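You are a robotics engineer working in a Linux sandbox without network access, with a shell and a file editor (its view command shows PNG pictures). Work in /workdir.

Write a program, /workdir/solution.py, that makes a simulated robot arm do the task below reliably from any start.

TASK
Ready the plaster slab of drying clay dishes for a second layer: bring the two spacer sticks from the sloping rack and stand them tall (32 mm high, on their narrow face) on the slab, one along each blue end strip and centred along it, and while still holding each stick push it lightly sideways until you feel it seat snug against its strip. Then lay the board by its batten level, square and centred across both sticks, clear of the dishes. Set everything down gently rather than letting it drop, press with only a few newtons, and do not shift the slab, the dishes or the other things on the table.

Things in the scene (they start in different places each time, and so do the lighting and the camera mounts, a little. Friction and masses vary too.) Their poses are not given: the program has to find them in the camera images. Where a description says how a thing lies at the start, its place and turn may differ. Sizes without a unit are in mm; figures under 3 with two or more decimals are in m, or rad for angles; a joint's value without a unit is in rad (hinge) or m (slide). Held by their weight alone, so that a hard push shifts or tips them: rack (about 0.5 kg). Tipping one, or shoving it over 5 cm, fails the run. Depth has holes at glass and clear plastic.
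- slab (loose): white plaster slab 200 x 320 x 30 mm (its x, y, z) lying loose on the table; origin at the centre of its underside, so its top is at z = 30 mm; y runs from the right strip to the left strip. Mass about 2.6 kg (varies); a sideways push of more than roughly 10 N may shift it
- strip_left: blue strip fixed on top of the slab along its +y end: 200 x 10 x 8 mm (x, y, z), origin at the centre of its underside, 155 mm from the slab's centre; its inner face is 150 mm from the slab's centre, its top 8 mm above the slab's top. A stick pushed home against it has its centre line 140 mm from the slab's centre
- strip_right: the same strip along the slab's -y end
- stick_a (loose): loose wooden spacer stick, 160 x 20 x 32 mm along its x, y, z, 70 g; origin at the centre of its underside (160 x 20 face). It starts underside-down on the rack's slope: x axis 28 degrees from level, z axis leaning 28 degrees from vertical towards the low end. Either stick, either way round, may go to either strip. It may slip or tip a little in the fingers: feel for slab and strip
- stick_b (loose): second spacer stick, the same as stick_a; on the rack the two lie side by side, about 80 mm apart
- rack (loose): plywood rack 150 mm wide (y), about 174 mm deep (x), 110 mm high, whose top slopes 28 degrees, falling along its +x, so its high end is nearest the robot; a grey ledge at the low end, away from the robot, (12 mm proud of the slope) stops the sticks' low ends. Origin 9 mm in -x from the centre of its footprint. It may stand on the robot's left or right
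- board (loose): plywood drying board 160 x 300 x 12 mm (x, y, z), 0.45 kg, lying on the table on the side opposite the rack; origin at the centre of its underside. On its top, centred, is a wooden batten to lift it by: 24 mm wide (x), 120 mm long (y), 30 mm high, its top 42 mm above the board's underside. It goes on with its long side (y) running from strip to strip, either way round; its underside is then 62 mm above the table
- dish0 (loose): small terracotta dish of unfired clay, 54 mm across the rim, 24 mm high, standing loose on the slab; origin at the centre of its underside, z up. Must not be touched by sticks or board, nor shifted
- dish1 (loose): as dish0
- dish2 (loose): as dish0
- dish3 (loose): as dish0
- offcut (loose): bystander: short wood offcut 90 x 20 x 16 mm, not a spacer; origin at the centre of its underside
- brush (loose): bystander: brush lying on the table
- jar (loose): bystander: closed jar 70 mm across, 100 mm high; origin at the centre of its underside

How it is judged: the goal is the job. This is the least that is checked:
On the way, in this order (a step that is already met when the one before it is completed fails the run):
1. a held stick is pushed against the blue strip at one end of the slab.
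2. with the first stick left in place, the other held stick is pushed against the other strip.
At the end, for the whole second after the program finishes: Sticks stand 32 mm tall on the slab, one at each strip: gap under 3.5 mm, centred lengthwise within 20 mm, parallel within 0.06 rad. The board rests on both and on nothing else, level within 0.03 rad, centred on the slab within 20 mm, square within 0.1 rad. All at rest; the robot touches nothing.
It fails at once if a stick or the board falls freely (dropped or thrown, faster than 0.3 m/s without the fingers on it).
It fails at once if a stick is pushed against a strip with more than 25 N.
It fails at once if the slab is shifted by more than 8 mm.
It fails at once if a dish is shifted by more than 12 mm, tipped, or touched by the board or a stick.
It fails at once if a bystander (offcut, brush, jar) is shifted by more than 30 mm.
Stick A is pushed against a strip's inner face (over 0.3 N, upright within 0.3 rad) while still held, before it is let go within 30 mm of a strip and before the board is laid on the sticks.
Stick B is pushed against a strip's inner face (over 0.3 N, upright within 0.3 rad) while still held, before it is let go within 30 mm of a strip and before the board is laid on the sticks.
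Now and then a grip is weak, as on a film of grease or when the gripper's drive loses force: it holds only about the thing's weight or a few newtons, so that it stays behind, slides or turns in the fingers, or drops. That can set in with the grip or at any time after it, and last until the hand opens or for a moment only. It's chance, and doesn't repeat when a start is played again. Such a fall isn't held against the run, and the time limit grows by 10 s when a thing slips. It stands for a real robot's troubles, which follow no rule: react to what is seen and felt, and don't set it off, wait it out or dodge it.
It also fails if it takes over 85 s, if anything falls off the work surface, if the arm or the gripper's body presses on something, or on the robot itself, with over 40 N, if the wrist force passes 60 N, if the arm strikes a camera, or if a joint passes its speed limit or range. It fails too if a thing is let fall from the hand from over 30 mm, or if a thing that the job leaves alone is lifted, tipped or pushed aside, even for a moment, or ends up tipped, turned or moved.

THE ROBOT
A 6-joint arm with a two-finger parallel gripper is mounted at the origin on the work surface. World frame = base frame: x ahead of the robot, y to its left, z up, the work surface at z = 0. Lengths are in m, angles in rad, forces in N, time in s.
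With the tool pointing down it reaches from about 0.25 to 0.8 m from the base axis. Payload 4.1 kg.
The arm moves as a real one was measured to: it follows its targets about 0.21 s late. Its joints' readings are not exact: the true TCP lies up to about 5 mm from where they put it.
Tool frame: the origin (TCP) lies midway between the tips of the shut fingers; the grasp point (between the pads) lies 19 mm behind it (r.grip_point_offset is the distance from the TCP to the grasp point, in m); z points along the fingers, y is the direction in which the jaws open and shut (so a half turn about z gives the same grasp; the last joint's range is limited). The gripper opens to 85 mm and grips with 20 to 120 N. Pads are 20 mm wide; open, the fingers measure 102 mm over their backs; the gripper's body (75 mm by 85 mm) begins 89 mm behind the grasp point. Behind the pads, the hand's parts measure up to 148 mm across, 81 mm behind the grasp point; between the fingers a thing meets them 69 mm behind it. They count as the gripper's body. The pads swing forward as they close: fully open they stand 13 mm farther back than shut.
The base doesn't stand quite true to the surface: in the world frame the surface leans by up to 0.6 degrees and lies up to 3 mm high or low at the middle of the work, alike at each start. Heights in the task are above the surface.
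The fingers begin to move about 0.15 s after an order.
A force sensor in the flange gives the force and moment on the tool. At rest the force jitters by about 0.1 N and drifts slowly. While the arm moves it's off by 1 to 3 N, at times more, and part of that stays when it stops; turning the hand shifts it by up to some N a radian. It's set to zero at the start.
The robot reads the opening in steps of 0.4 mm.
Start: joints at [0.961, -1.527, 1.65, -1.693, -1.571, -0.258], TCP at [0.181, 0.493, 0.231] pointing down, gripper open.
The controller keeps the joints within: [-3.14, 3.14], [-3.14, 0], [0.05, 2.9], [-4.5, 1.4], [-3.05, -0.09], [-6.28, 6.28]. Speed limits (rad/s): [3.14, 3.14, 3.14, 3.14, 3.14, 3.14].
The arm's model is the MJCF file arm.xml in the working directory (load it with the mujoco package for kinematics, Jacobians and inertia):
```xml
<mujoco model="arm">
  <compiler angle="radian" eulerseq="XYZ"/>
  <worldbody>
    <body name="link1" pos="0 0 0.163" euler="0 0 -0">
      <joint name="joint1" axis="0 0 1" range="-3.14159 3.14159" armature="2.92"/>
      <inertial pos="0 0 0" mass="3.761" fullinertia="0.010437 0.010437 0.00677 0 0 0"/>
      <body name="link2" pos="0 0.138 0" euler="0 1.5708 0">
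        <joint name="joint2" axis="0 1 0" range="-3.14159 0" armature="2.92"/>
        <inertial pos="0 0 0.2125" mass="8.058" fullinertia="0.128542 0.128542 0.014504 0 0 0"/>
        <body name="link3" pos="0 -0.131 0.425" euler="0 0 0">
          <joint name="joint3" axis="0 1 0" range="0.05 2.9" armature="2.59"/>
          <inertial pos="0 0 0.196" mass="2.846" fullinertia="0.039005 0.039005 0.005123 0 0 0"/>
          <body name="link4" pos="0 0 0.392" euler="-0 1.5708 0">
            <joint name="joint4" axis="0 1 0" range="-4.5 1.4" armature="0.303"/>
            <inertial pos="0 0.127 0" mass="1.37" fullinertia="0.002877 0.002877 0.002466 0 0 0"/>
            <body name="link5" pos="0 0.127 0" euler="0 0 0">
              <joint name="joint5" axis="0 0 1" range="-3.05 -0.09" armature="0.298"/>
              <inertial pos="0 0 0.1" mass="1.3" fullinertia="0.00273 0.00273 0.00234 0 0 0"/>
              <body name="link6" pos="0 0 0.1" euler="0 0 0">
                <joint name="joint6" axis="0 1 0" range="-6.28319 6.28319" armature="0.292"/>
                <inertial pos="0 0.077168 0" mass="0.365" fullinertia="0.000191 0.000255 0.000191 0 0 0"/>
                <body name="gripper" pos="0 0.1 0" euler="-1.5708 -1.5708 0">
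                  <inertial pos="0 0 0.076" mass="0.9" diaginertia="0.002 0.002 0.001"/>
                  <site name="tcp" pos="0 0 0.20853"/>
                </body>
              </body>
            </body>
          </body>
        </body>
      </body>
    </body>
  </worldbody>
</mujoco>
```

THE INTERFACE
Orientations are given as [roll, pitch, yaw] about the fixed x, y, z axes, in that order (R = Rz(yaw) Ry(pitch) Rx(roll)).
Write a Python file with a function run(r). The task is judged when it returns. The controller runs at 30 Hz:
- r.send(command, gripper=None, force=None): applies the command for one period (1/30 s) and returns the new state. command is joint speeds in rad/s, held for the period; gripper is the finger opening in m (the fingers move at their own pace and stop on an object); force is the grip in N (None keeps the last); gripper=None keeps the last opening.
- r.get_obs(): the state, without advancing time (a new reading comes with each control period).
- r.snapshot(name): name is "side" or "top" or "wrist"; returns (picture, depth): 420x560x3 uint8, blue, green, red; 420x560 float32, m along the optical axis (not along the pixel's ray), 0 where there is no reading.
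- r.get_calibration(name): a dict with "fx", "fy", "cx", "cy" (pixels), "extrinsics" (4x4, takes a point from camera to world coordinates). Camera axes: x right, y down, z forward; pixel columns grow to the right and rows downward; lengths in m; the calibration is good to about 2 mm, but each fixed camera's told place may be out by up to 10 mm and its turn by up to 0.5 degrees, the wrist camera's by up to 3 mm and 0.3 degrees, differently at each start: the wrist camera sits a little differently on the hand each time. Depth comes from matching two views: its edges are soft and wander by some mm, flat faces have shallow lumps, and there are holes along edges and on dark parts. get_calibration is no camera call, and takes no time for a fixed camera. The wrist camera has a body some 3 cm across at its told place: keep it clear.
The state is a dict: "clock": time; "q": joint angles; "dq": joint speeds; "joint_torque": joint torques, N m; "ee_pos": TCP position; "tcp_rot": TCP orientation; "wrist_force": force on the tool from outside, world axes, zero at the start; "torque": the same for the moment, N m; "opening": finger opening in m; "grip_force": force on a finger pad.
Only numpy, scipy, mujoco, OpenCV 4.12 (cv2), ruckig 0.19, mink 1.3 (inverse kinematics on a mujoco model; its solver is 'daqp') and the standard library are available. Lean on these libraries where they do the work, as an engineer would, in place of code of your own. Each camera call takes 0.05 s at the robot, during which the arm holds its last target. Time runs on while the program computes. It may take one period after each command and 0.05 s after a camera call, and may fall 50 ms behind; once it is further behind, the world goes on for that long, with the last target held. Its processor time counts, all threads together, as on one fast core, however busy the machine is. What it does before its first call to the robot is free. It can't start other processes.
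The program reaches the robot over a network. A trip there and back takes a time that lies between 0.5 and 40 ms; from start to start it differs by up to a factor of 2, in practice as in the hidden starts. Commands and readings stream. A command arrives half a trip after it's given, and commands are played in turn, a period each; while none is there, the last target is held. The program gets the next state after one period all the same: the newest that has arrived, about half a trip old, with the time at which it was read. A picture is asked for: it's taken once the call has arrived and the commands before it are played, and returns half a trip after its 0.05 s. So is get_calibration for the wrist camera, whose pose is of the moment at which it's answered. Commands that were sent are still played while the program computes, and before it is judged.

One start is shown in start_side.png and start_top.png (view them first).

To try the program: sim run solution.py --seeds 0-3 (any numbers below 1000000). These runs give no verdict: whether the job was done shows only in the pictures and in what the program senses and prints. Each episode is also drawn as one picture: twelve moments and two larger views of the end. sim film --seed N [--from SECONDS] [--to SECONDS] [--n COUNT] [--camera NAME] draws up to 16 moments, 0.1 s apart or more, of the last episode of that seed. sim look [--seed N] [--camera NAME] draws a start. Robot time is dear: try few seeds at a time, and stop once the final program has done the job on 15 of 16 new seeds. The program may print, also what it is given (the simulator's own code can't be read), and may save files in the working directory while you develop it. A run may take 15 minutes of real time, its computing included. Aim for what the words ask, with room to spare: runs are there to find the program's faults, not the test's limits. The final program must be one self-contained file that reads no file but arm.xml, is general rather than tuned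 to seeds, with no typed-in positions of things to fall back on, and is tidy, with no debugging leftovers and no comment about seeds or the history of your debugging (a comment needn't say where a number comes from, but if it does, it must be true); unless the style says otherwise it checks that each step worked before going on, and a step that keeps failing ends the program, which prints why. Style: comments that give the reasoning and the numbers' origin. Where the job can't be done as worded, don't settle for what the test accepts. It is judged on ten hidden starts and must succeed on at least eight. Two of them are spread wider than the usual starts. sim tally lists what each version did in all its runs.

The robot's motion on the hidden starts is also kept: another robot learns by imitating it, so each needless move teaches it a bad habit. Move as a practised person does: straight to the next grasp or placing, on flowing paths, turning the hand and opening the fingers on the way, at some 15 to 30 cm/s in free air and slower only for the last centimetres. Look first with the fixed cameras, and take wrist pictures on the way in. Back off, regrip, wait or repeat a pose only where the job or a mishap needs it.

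View /workdir/start_side.png

View /workdir/start_top.png

```bash
cd /workdir; ls -la; cat arm.xml | head -5; sim --help; sim run --help; sim look --help; sim film --help; nproc; python -V
```

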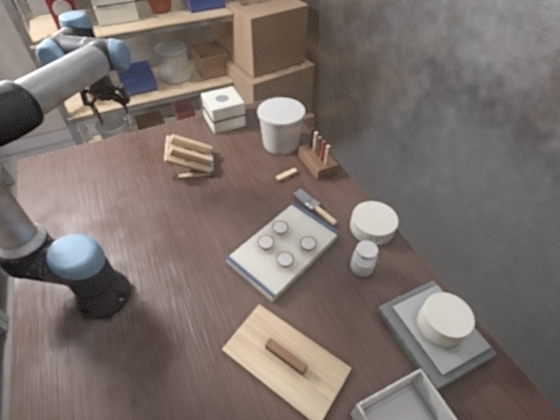

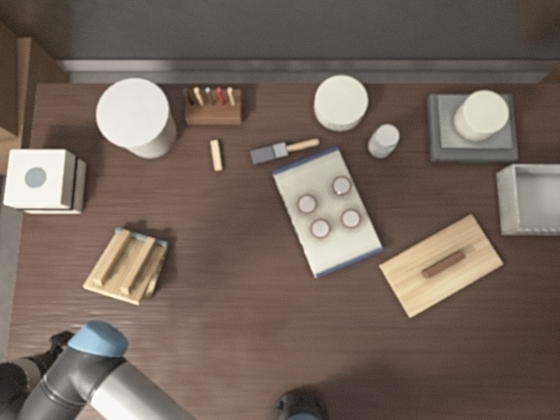

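```text
total 640
drwxr-xr-x  3 agent agent   4096 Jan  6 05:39 .
drwxr-xr-x 23 root  root    4096 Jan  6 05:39 ..
-rw-r--r--  1 agent agent   1909 Jan  1  1970 arm.xml
drwxr-xr-x  2 agent agent   4096 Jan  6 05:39 pics
-rw-r--r--  1 agent agent 323587 Jan  1  1970 start_side.png
-rw-r--r--  1 agent agent 307723 Jan  1  1970 start_top.png
<mujoco model="arm">
  <compiler angle="radian" eulerseq="XYZ"/>
  <worldbody>
    <body name="link1" pos="0 0 0.163" euler="0 0 -0">
      <joint name="joint1" axis="0 0 1" range="-3.14159 3.14159" armature="2.92"/>
usage: sim [-h] {run,look,film,tally} ...

positional arguments:
  {run,look,film,tally}

options:
  -h, --help            show this help message and exit
usage: sim run [-h] [--seeds SEEDS] [--film] program

positional arguments:
  program

options:
  -h, --help     show this help message and exit
  --seeds SEEDS
  --film
usage: sim look [-h] [--seed SEED] [--camera CAMERA]

options:
  -h, --help       show this help message and exit
  --seed SEED
  --camera CAMERA
usage: sim film [-h] [--seed SEED] [--from START] [--to STOP] [--n N]
                [--camera CAMERA]

options:
  -h, --help       show this help message and exit
  --seed SEED
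  --from START
  --to STOP
  --n N
  --camera CAMERA
4
Python 3.13.15
```

```bash
cd /workdir; ls pics; for s in 1 2 3; do sim look --seed $s --camera top; done; sim look --seed 1 --camera wrist; ls pics; sim tally; python -c "import matplotlib; print('mpl')"; pip list 2>/dev/null
```

```text
picture: /workdir/pics/look_1.png
picture: /workdir/pics/look_2.png
picture: /workdir/pics/look_3.png
picture: /workdir/pics/look_4.png
look_1.png
look_2.png
look_3.png
look_4.png
no runs yet
Traceback (most recent call last):
  File "<string>", line 1, in <module>
    import matplotlib; print('mpl')
    ^^^^^^^^^^^^^^^^^
ModuleNotFoundError: No module named 'matplotlib'
```

```bash
cd /workdir; mkdir -p data dev; cat > dev/grab.py <<'E'
import numpy as np, pickle, time, glob
def run(r):
    d={}
    d['obs']=r.get_obs()
    for n in ('top','side','wrist'):
        d[n]=r.snapshot(n); d[n+'_cal']=r.get_calibration(n)
    d['top2']=r.snapshot('top')
    d['obs2']=r.send(np.zeros(6))
    k=len(glob.glob('/workdir/data/g*.pkl'))
    pickle.dump(d,open('/workdir/data/g%02d.pkl'%k,'wb'))
    print(k,d['obs2']['clock'])
    if k==0:
        print(d['obs']); 
        for n in ('top','side','wrist'): print(d[n+'_cal'])
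        print([a for a in dir(r) if a[0]!='_'], r.grip_point_offset)
E
time sim run dev/grab.py --seeds 0-7; ls data pics
```

```text
seed 0: ran (1.66 s)
  peaks (forces smoothed over 0.04 s; joint_speed as a share of its limit): {'wrist_N': 0.02, 'joint_speed': 0.0}
  printed:
    3 0.3333
seed 1: ran (1.67 s)
  peaks (forces smoothed over 0.04 s; joint_speed as a share of its limit): {'wrist_N': 0.02, 'joint_speed': 0.0}
  printed:
    1 0.35
seed 2: ran (1.72 s)
  peaks (forces smoothed over 0.04 s; joint_speed as a share of its limit): {'wrist_N': 0.02, 'joint_speed': 0.0}
  printed:
    2 0.3833
seed 3: ran (1.67 s)
  peaks (forces smoothed over 0.04 s; joint_speed as a share of its limit): {'wrist_N': 0.02, 'joint_speed': 0.0}
  printed:
    0 0.35
    {'clock': 0.0, 'q': array([ 0.9609  , -1.527096,  1.649604, -1.6932  , -1.570788, -0.258096]), 'dq': array([-0.00092202,  0.00101339,  0.00042996,  0.00107037, -0.00051278,
           -0.00091392]), 'joint_torque': array([ 1.30980763e-01, -2.51232615e+01, -2.29229670e+01, -2.49621711e+00,
            1.75644513e-02, -5.46866783e-03]), 'ee_pos': array([0.18089955, 0.49283502, 0.23115472]), 'tcp_rot': array([-3.14155797e+00,  9.87459205e-05,  1.21899600e+00]), 'wrist_force': array([0., 0., 0.]), 'torque': array([-0.01015335,  0.00159029,  0.00774015]), 'grip_force': 0.0, 'opening': 0.08547}
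    {'fx': 435.5248159059744, 'fy': 435.5248159059744, 'cx': 278.17709532976517, 'cy': 205.97758215516956, 'extrinsics': array([[ 0.02319659, -0.98137619,  0.19069006,  0.32979733],
           [-0.99971242, -0.02160979,  0.01039695,  0.03886845],
           [-0.00608255, -0.19087639, -0.98159524,  1.25573461],
           [ 0.        ,  0.        ,  0.        ,  1.        ]])}
    {'fx': 354.5966731160766, 'fy': 354.5966731160766, 'cx': 277.1746799429043, 'cy': 206.56661897152534, 'extrinsics': array([[ 0.90584353, -0.30509839,  0.29387493,  0.2313038 ],
           [-0.423371  , -0.67546276,  0.6037442 , -0.67132754],
           [ 0.01430019, -0.6713159 , -0.74103338,  0.93036602],
           [ 0.        ,  0.        ,  0.        ,  1.        ]])}
    {'fx': 343.92446247215497, 'fy': 343.92446247215497, 'cx': 277.240912722233, 'cy': 203.32900268760326, 'extrinsics': array([[ 0.9386968 , -0.33197863, -0.09294354,  0.21471256],
           [-0.34474168, -0.90488709, -0.24966482,  0.56724485],
           [-0.00122002,  0.26640108, -0.96386149,  0.41929313],
           [ 0.        ,  0.        ,  0.        ,  1.        ]])}
    ['MotionError', 'get_calibration', 'get_obs', 'grip_point_offset', 'send', 'snapshot'] 0.0188
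seed 4: ran (1.66 s)
  peaks (forces smoothed over 0.04 s; joint_speed as a share of its limit): {'wrist_N': 0.02, 'joint_speed': 0.0}
  printed:
    6 0.3333
seed 5: ran (1.69 s)
  peaks (forces smoothed over 0.04 s; joint_speed as a share of its limit): {'wrist_N': 0.02, 'joint_speed': 0.0}
  printed:
    4 0.3667
seed 6: ran (1.68 s)
  peaks (forces smoothed over 0.04 s; joint_speed as a share of its limit): {'wrist_N': 0.02, 'joint_speed': 0.0}
  printed:
    5 0.3583
seed 7: ran (1.64 s)
  peaks (forces smoothed over 0.04 s; joint_speed as a share of its limit): {'wrist_N': 0.02, 'joint_speed': 0.0}
  printed:
    7 0.325
seed 0 drawn, picture: /workdir/pics/film_8_0.png
seed 1 drawn, picture: /workdir/pics/film_8_1.png
seed 2 drawn, picture: /workdir/pics/film_8_2.png
seed 3 drawn, picture: /workdir/pics/film_8_3.png
seed 4 drawn, picture: /workdir/pics/film_8_4.png
seed 5 drawn, picture: /workdir/pics/film_8_5.png
seed 6 drawn, picture: /workdir/pics/film_8_6.png
seed 7 drawn, picture: /workdir/pics/film_8_7.png
8 run
data:
g00.pkl
g01.pkl
g02.pkl
g03.pkl
g04.pkl
g05.pkl
g06.pkl
g07.pkl

pics:
film_8_0.png
film_8_1.png
film_8_2.png
film_8_3.png
film_8_4.png
film_8_5.png
film_8_6.png
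film_8_7.png
look_1.png
look_2.png
look_3.png
look_4.png

real	0m15.001s
user	0m0.031s
sys	0m0.004s
```

```bash
cd /workdir; cat > dev/v.py <<'E'
import numpy as np,pickle,cv2
D=[pickle.load(open('data/g%02d.pkl'%k,'rb')) for k in range(8)]
for n in ('top','side','wrist'):
    im=np.vstack([np.hstack([D[i*3+j][n][0] if i*3+j<8 else D[0][n][0]*0 for j in range(3)]) for i in range(3)])
    cv2.imwrite('pics/m_%s.png'%n,im)
for d in D: print(d['top_cal']['extrinsics'][:3,3], d['side_cal']['extrinsics'][:3,3], d['wrist_cal']['extrinsics'][:3,3],d['top_cal']['fx'],d['obs']['ee_pos'])
E
python dev/v.py
```

View /workdir/pics/m_top.png

View /workdir/pics/m_side.png

View /workdir/pics/m_wrist.png

```text
[0.32979733 0.03886845 1.25573461] [ 0.2313038  -0.67132754  0.93036602] [0.21471256 0.56724485 0.41929313] 435.5248159059744 [0.18089955 0.49283502 0.23115472]
[0.30234174 0.04040441 1.24577031] [ 0.25146932 -0.68513953  0.94273326] [0.21471351 0.56724252 0.41929137] 435.5248159059744 [0.18090258 0.4928329  0.23115472]
[0.31723337 0.05541789 1.25566011] [ 0.24874808 -0.67881013  0.96520404] [0.21470815 0.56724914 0.4192842 ] 435.5248159059744 [0.18089667 0.49283507 0.23115472]
[0.32487534 0.02837439 1.22795286] [ 0.25185829 -0.69900879  0.92779499] [0.21471441 0.56724212 0.41929498] 435.5248159059744 [0.18090258 0.4928329  0.23115472]
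[0.31441465 0.05096984 1.23634437] [ 0.23225948 -0.68886502  0.95030043] [0.21470863 0.56724922 0.41928678] 435.5248159059744 [0.18090423 0.49283527 0.23116201]
[0.33978867 0.02595499 1.24165547] [ 0.25029489 -0.69474116  0.9442126 ] [0.21471354 0.56724293 0.4192925 ] 435.5248159059744 [0.18090211 0.49283223 0.23116081]
[0.30421077 0.02671598 1.24737913] [ 0.26685166 -0.71370292  0.95737331] [0.21471482 0.56724017 0.41929152] 435.5248159059744 [0.18090258 0.4928329  0.23115472]
[0.2981999  0.02890735 1.23076953] [ 0.23233538 -0.70110711  0.95057737] [0.21471458 0.5672405  0.4192913 ] 435.5248159059744 [0.1809047  0.49283594 0.23115592]
```

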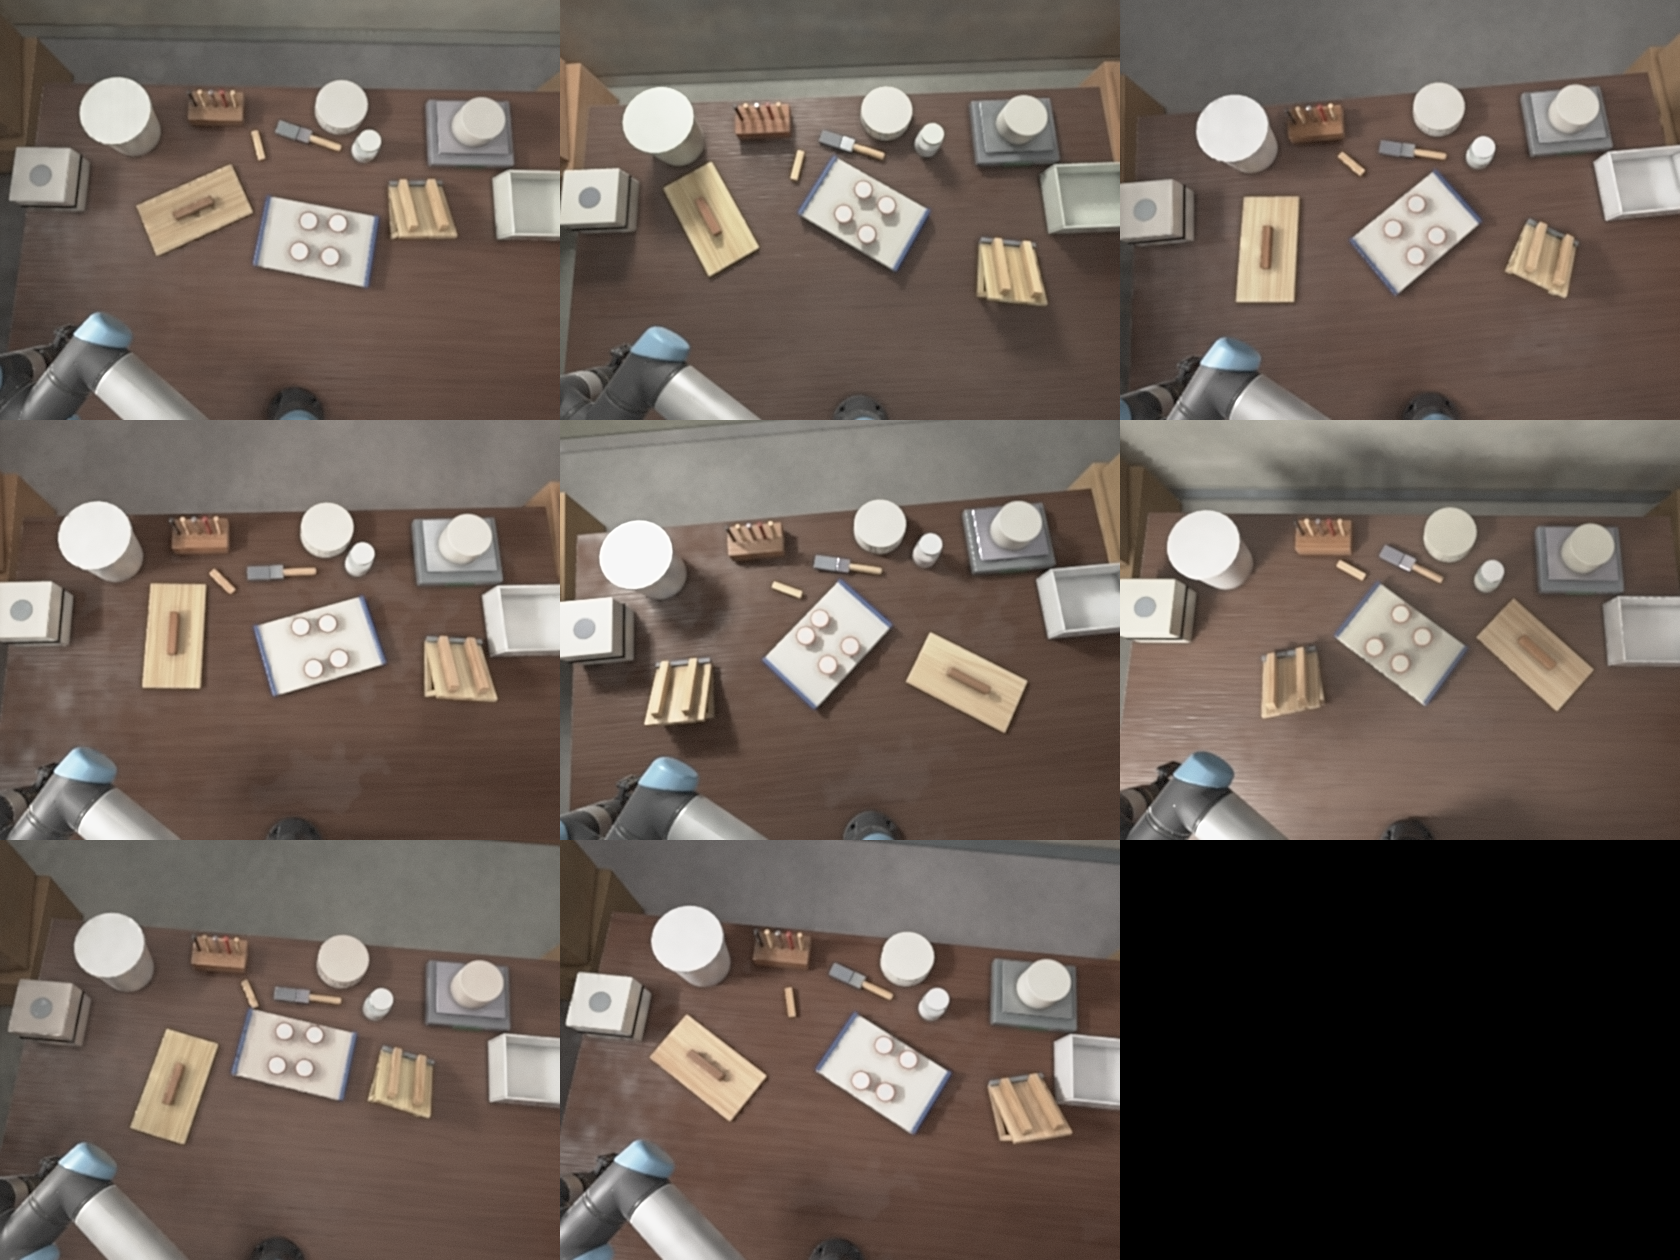

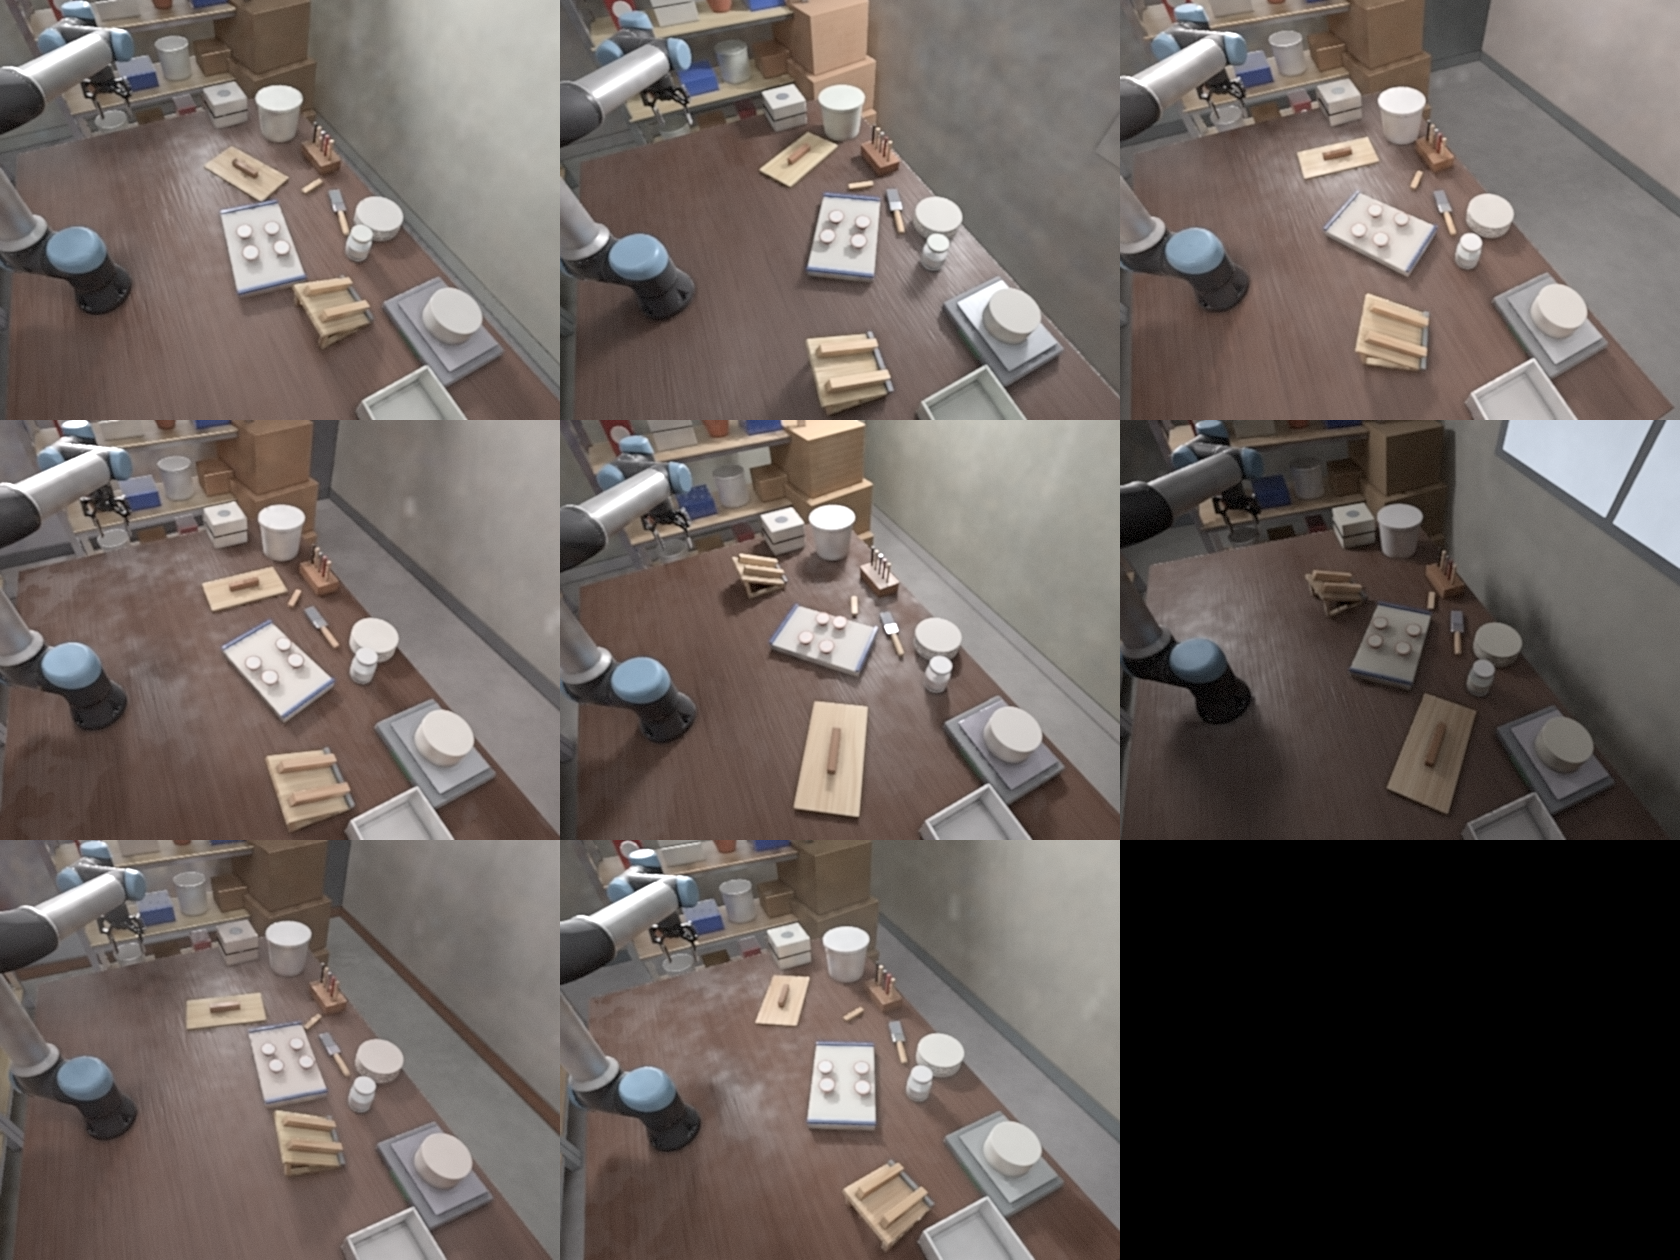

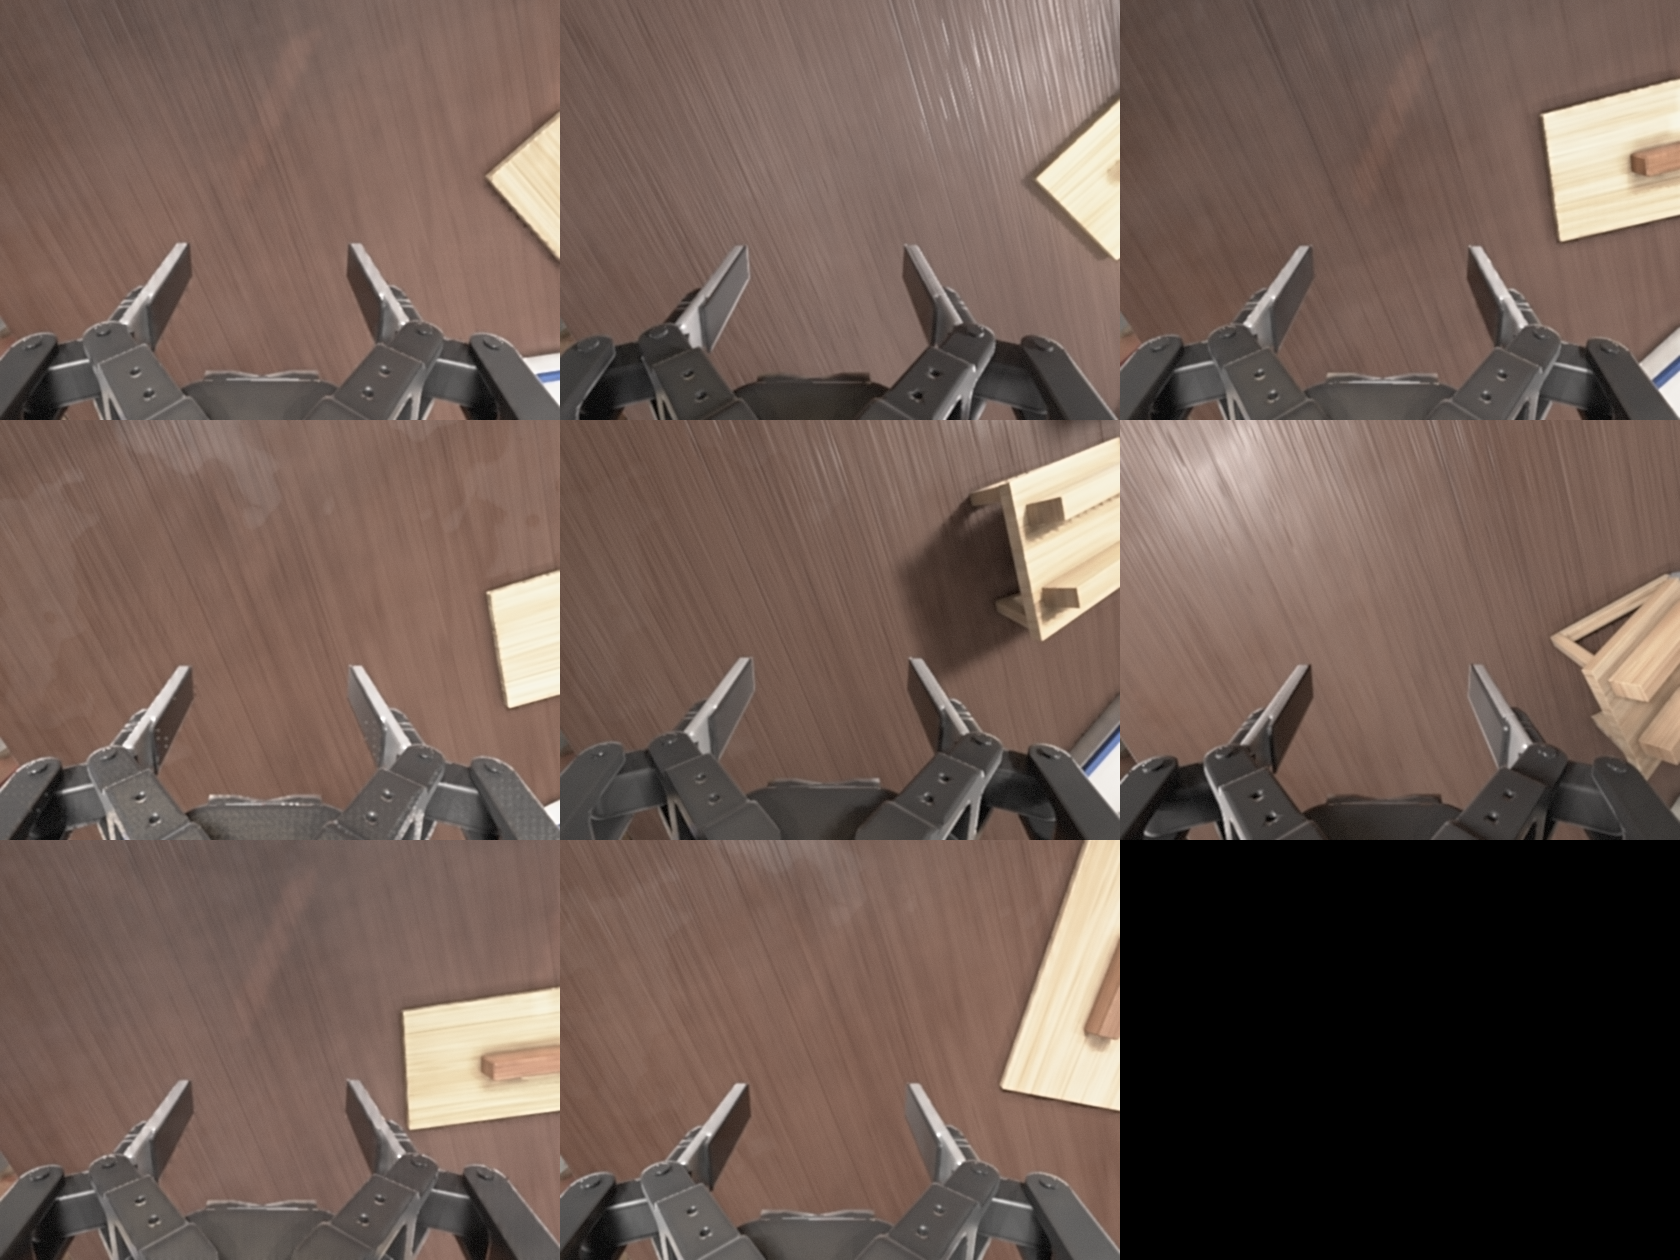

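```bash
cd /workdir; cat > dev/v2.py <<'E'
import numpy as np,pickle,cv2
D=[pickle.load(open('data/g%02d.pkl'%k,'rb')) for k in range(8)]
def cloud(dep,c):
    v,u=np.mgrid[:420,:560]
    P=np.stack([(u-c['cx'])/c['fx']*dep,(v-c['cy'])/c['fy']*dep,dep],-1)
    T=c['extrinsics']; return P@T[:3,:3].T+T[:3,3]
ims=[]
for k in (0,4,5):
  d=D[k]
  P=cloud(d['top'][1],d['top_cal']); z=P[...,2]
  im=cv2.applyColorMap(np.clip((z+.02)/.16*255,0,255).astype(np.uint8),cv2.COLORMAP_TURBO); im[d['top'][1]==0]=0
  ims.append(cv2.resize(im[80:330],None,fx=2.5,fy=2.5,interpolation=cv2.INTER_NEAREST))
cv2.imwrite('pics/a.png',np.vstack(ims))
for d in D:
  for n in ('top','side','wrist'):
    P=cloud(d[n][1],d[n+'_cal']); m=(d[n][1]>0)&(abs(P[...,2])<.025)&(P[...,0]>.05)&(P[...,0]<.8)&(abs(P[...,1])<.65)
    Q=P[m]
    for t in (.02,.008,.005,.005):
        A=np.c_[Q[:,:2],np.ones(len(Q))]
        if t==.02: c=np.array([0,0,np.median(Q[:,2])]); t=.01
        w=abs(Q[:,2]-A@c)<t; c=np.linalg.lstsq(A[w],Q[w,2],rcond=None)[0]
    print(n,np.round(c,4),np.round(np.std((Q[:,2]-A@c)[w]),4),end=' | ')
  dd=(d['top'][1]-d['top2'][1])[(d['top'][1]>0)&(d['top2'][1]>0)]
  print(np.median(abs(dd)))
ims=[]
for k in (4,6):
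  d=D[k]
  P=cloud(d['wrist'][1],d['wrist_cal']); z=P[...,2]
  im=cv2.applyColorMap(np.clip((z+.02)/.16*255,0,255).astype(np.uint8),cv2.COLORMAP_TURBO); im[d['wrist'][1]==0]=0
  ims.append(im)
  print(d['wrist'][1][d['wrist'][1]>0].min())
cv2.imwrite('pics/b.png',cv2.resize(np.hstack(ims),None,fx=1.5,fy=1.5))
E
python dev/v2.py
```

View /workdir/pics/a.png

View /workdir/pics/b.png

```text
top [ 0.0037 -0.0028 -0.0002] 0.0025 | side [ 0.008  -0.0049 -0.0119] 0.0023 | wrist [0.0036 0.0064 0.0013] 0.0009 | 0.0032098293
top [0.0029 0.0111 0.0006] 0.0025 | side [ 0.0025  0.0016 -0.0064] 0.0023 | wrist [ 0.0047  0.0059 -0.0017] 0.0009 | 0.0031911135
top [0.0086 0.0045 0.0001] 0.0025 | side [ 0.012   0.0064 -0.0062] 0.0024 | wrist [ 0.0088  0.0061 -0.0004] 0.0009 | 0.00325346
top [ 0.0032  0.0047 -0.0056] 0.0025 | side [-0.0019  0.0075  0.0049] 0.0023 | wrist [ 0.002   0.0075 -0.0018] 0.0009 | 0.0031328201
top [ 0.0049  0.0034 -0.0058] 0.0025 | side [0.0062 0.0067 0.0059] 0.0023 | wrist [ 0.0068  0.0071 -0.004 ] 0.0009 | 0.0031933784
top [ 0.0067 -0.0037 -0.0076] 0.0025 | side [ 0.0125  0.0019 -0.0065] 0.0023 | wrist [0.0043 0.0058 0.0026] 0.0009 | 0.0031688213
top [ 0.0022  0.0032 -0.0031] 0.0025 | side [ 0.0017  0.0074 -0.0026] 0.0024 | wrist [ 0.0048  0.0056 -0.0062] 0.0009 | 0.0032453537
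top [ 0.0114  0.0015 -0.0057] 0.0025 | side [0.0056 0.0031 0.0022] 0.0024 | wrist [ 0.0064  0.0038 -0.0012] 0.0009 | 0.0031363964
0.06559615
0.06748927
```

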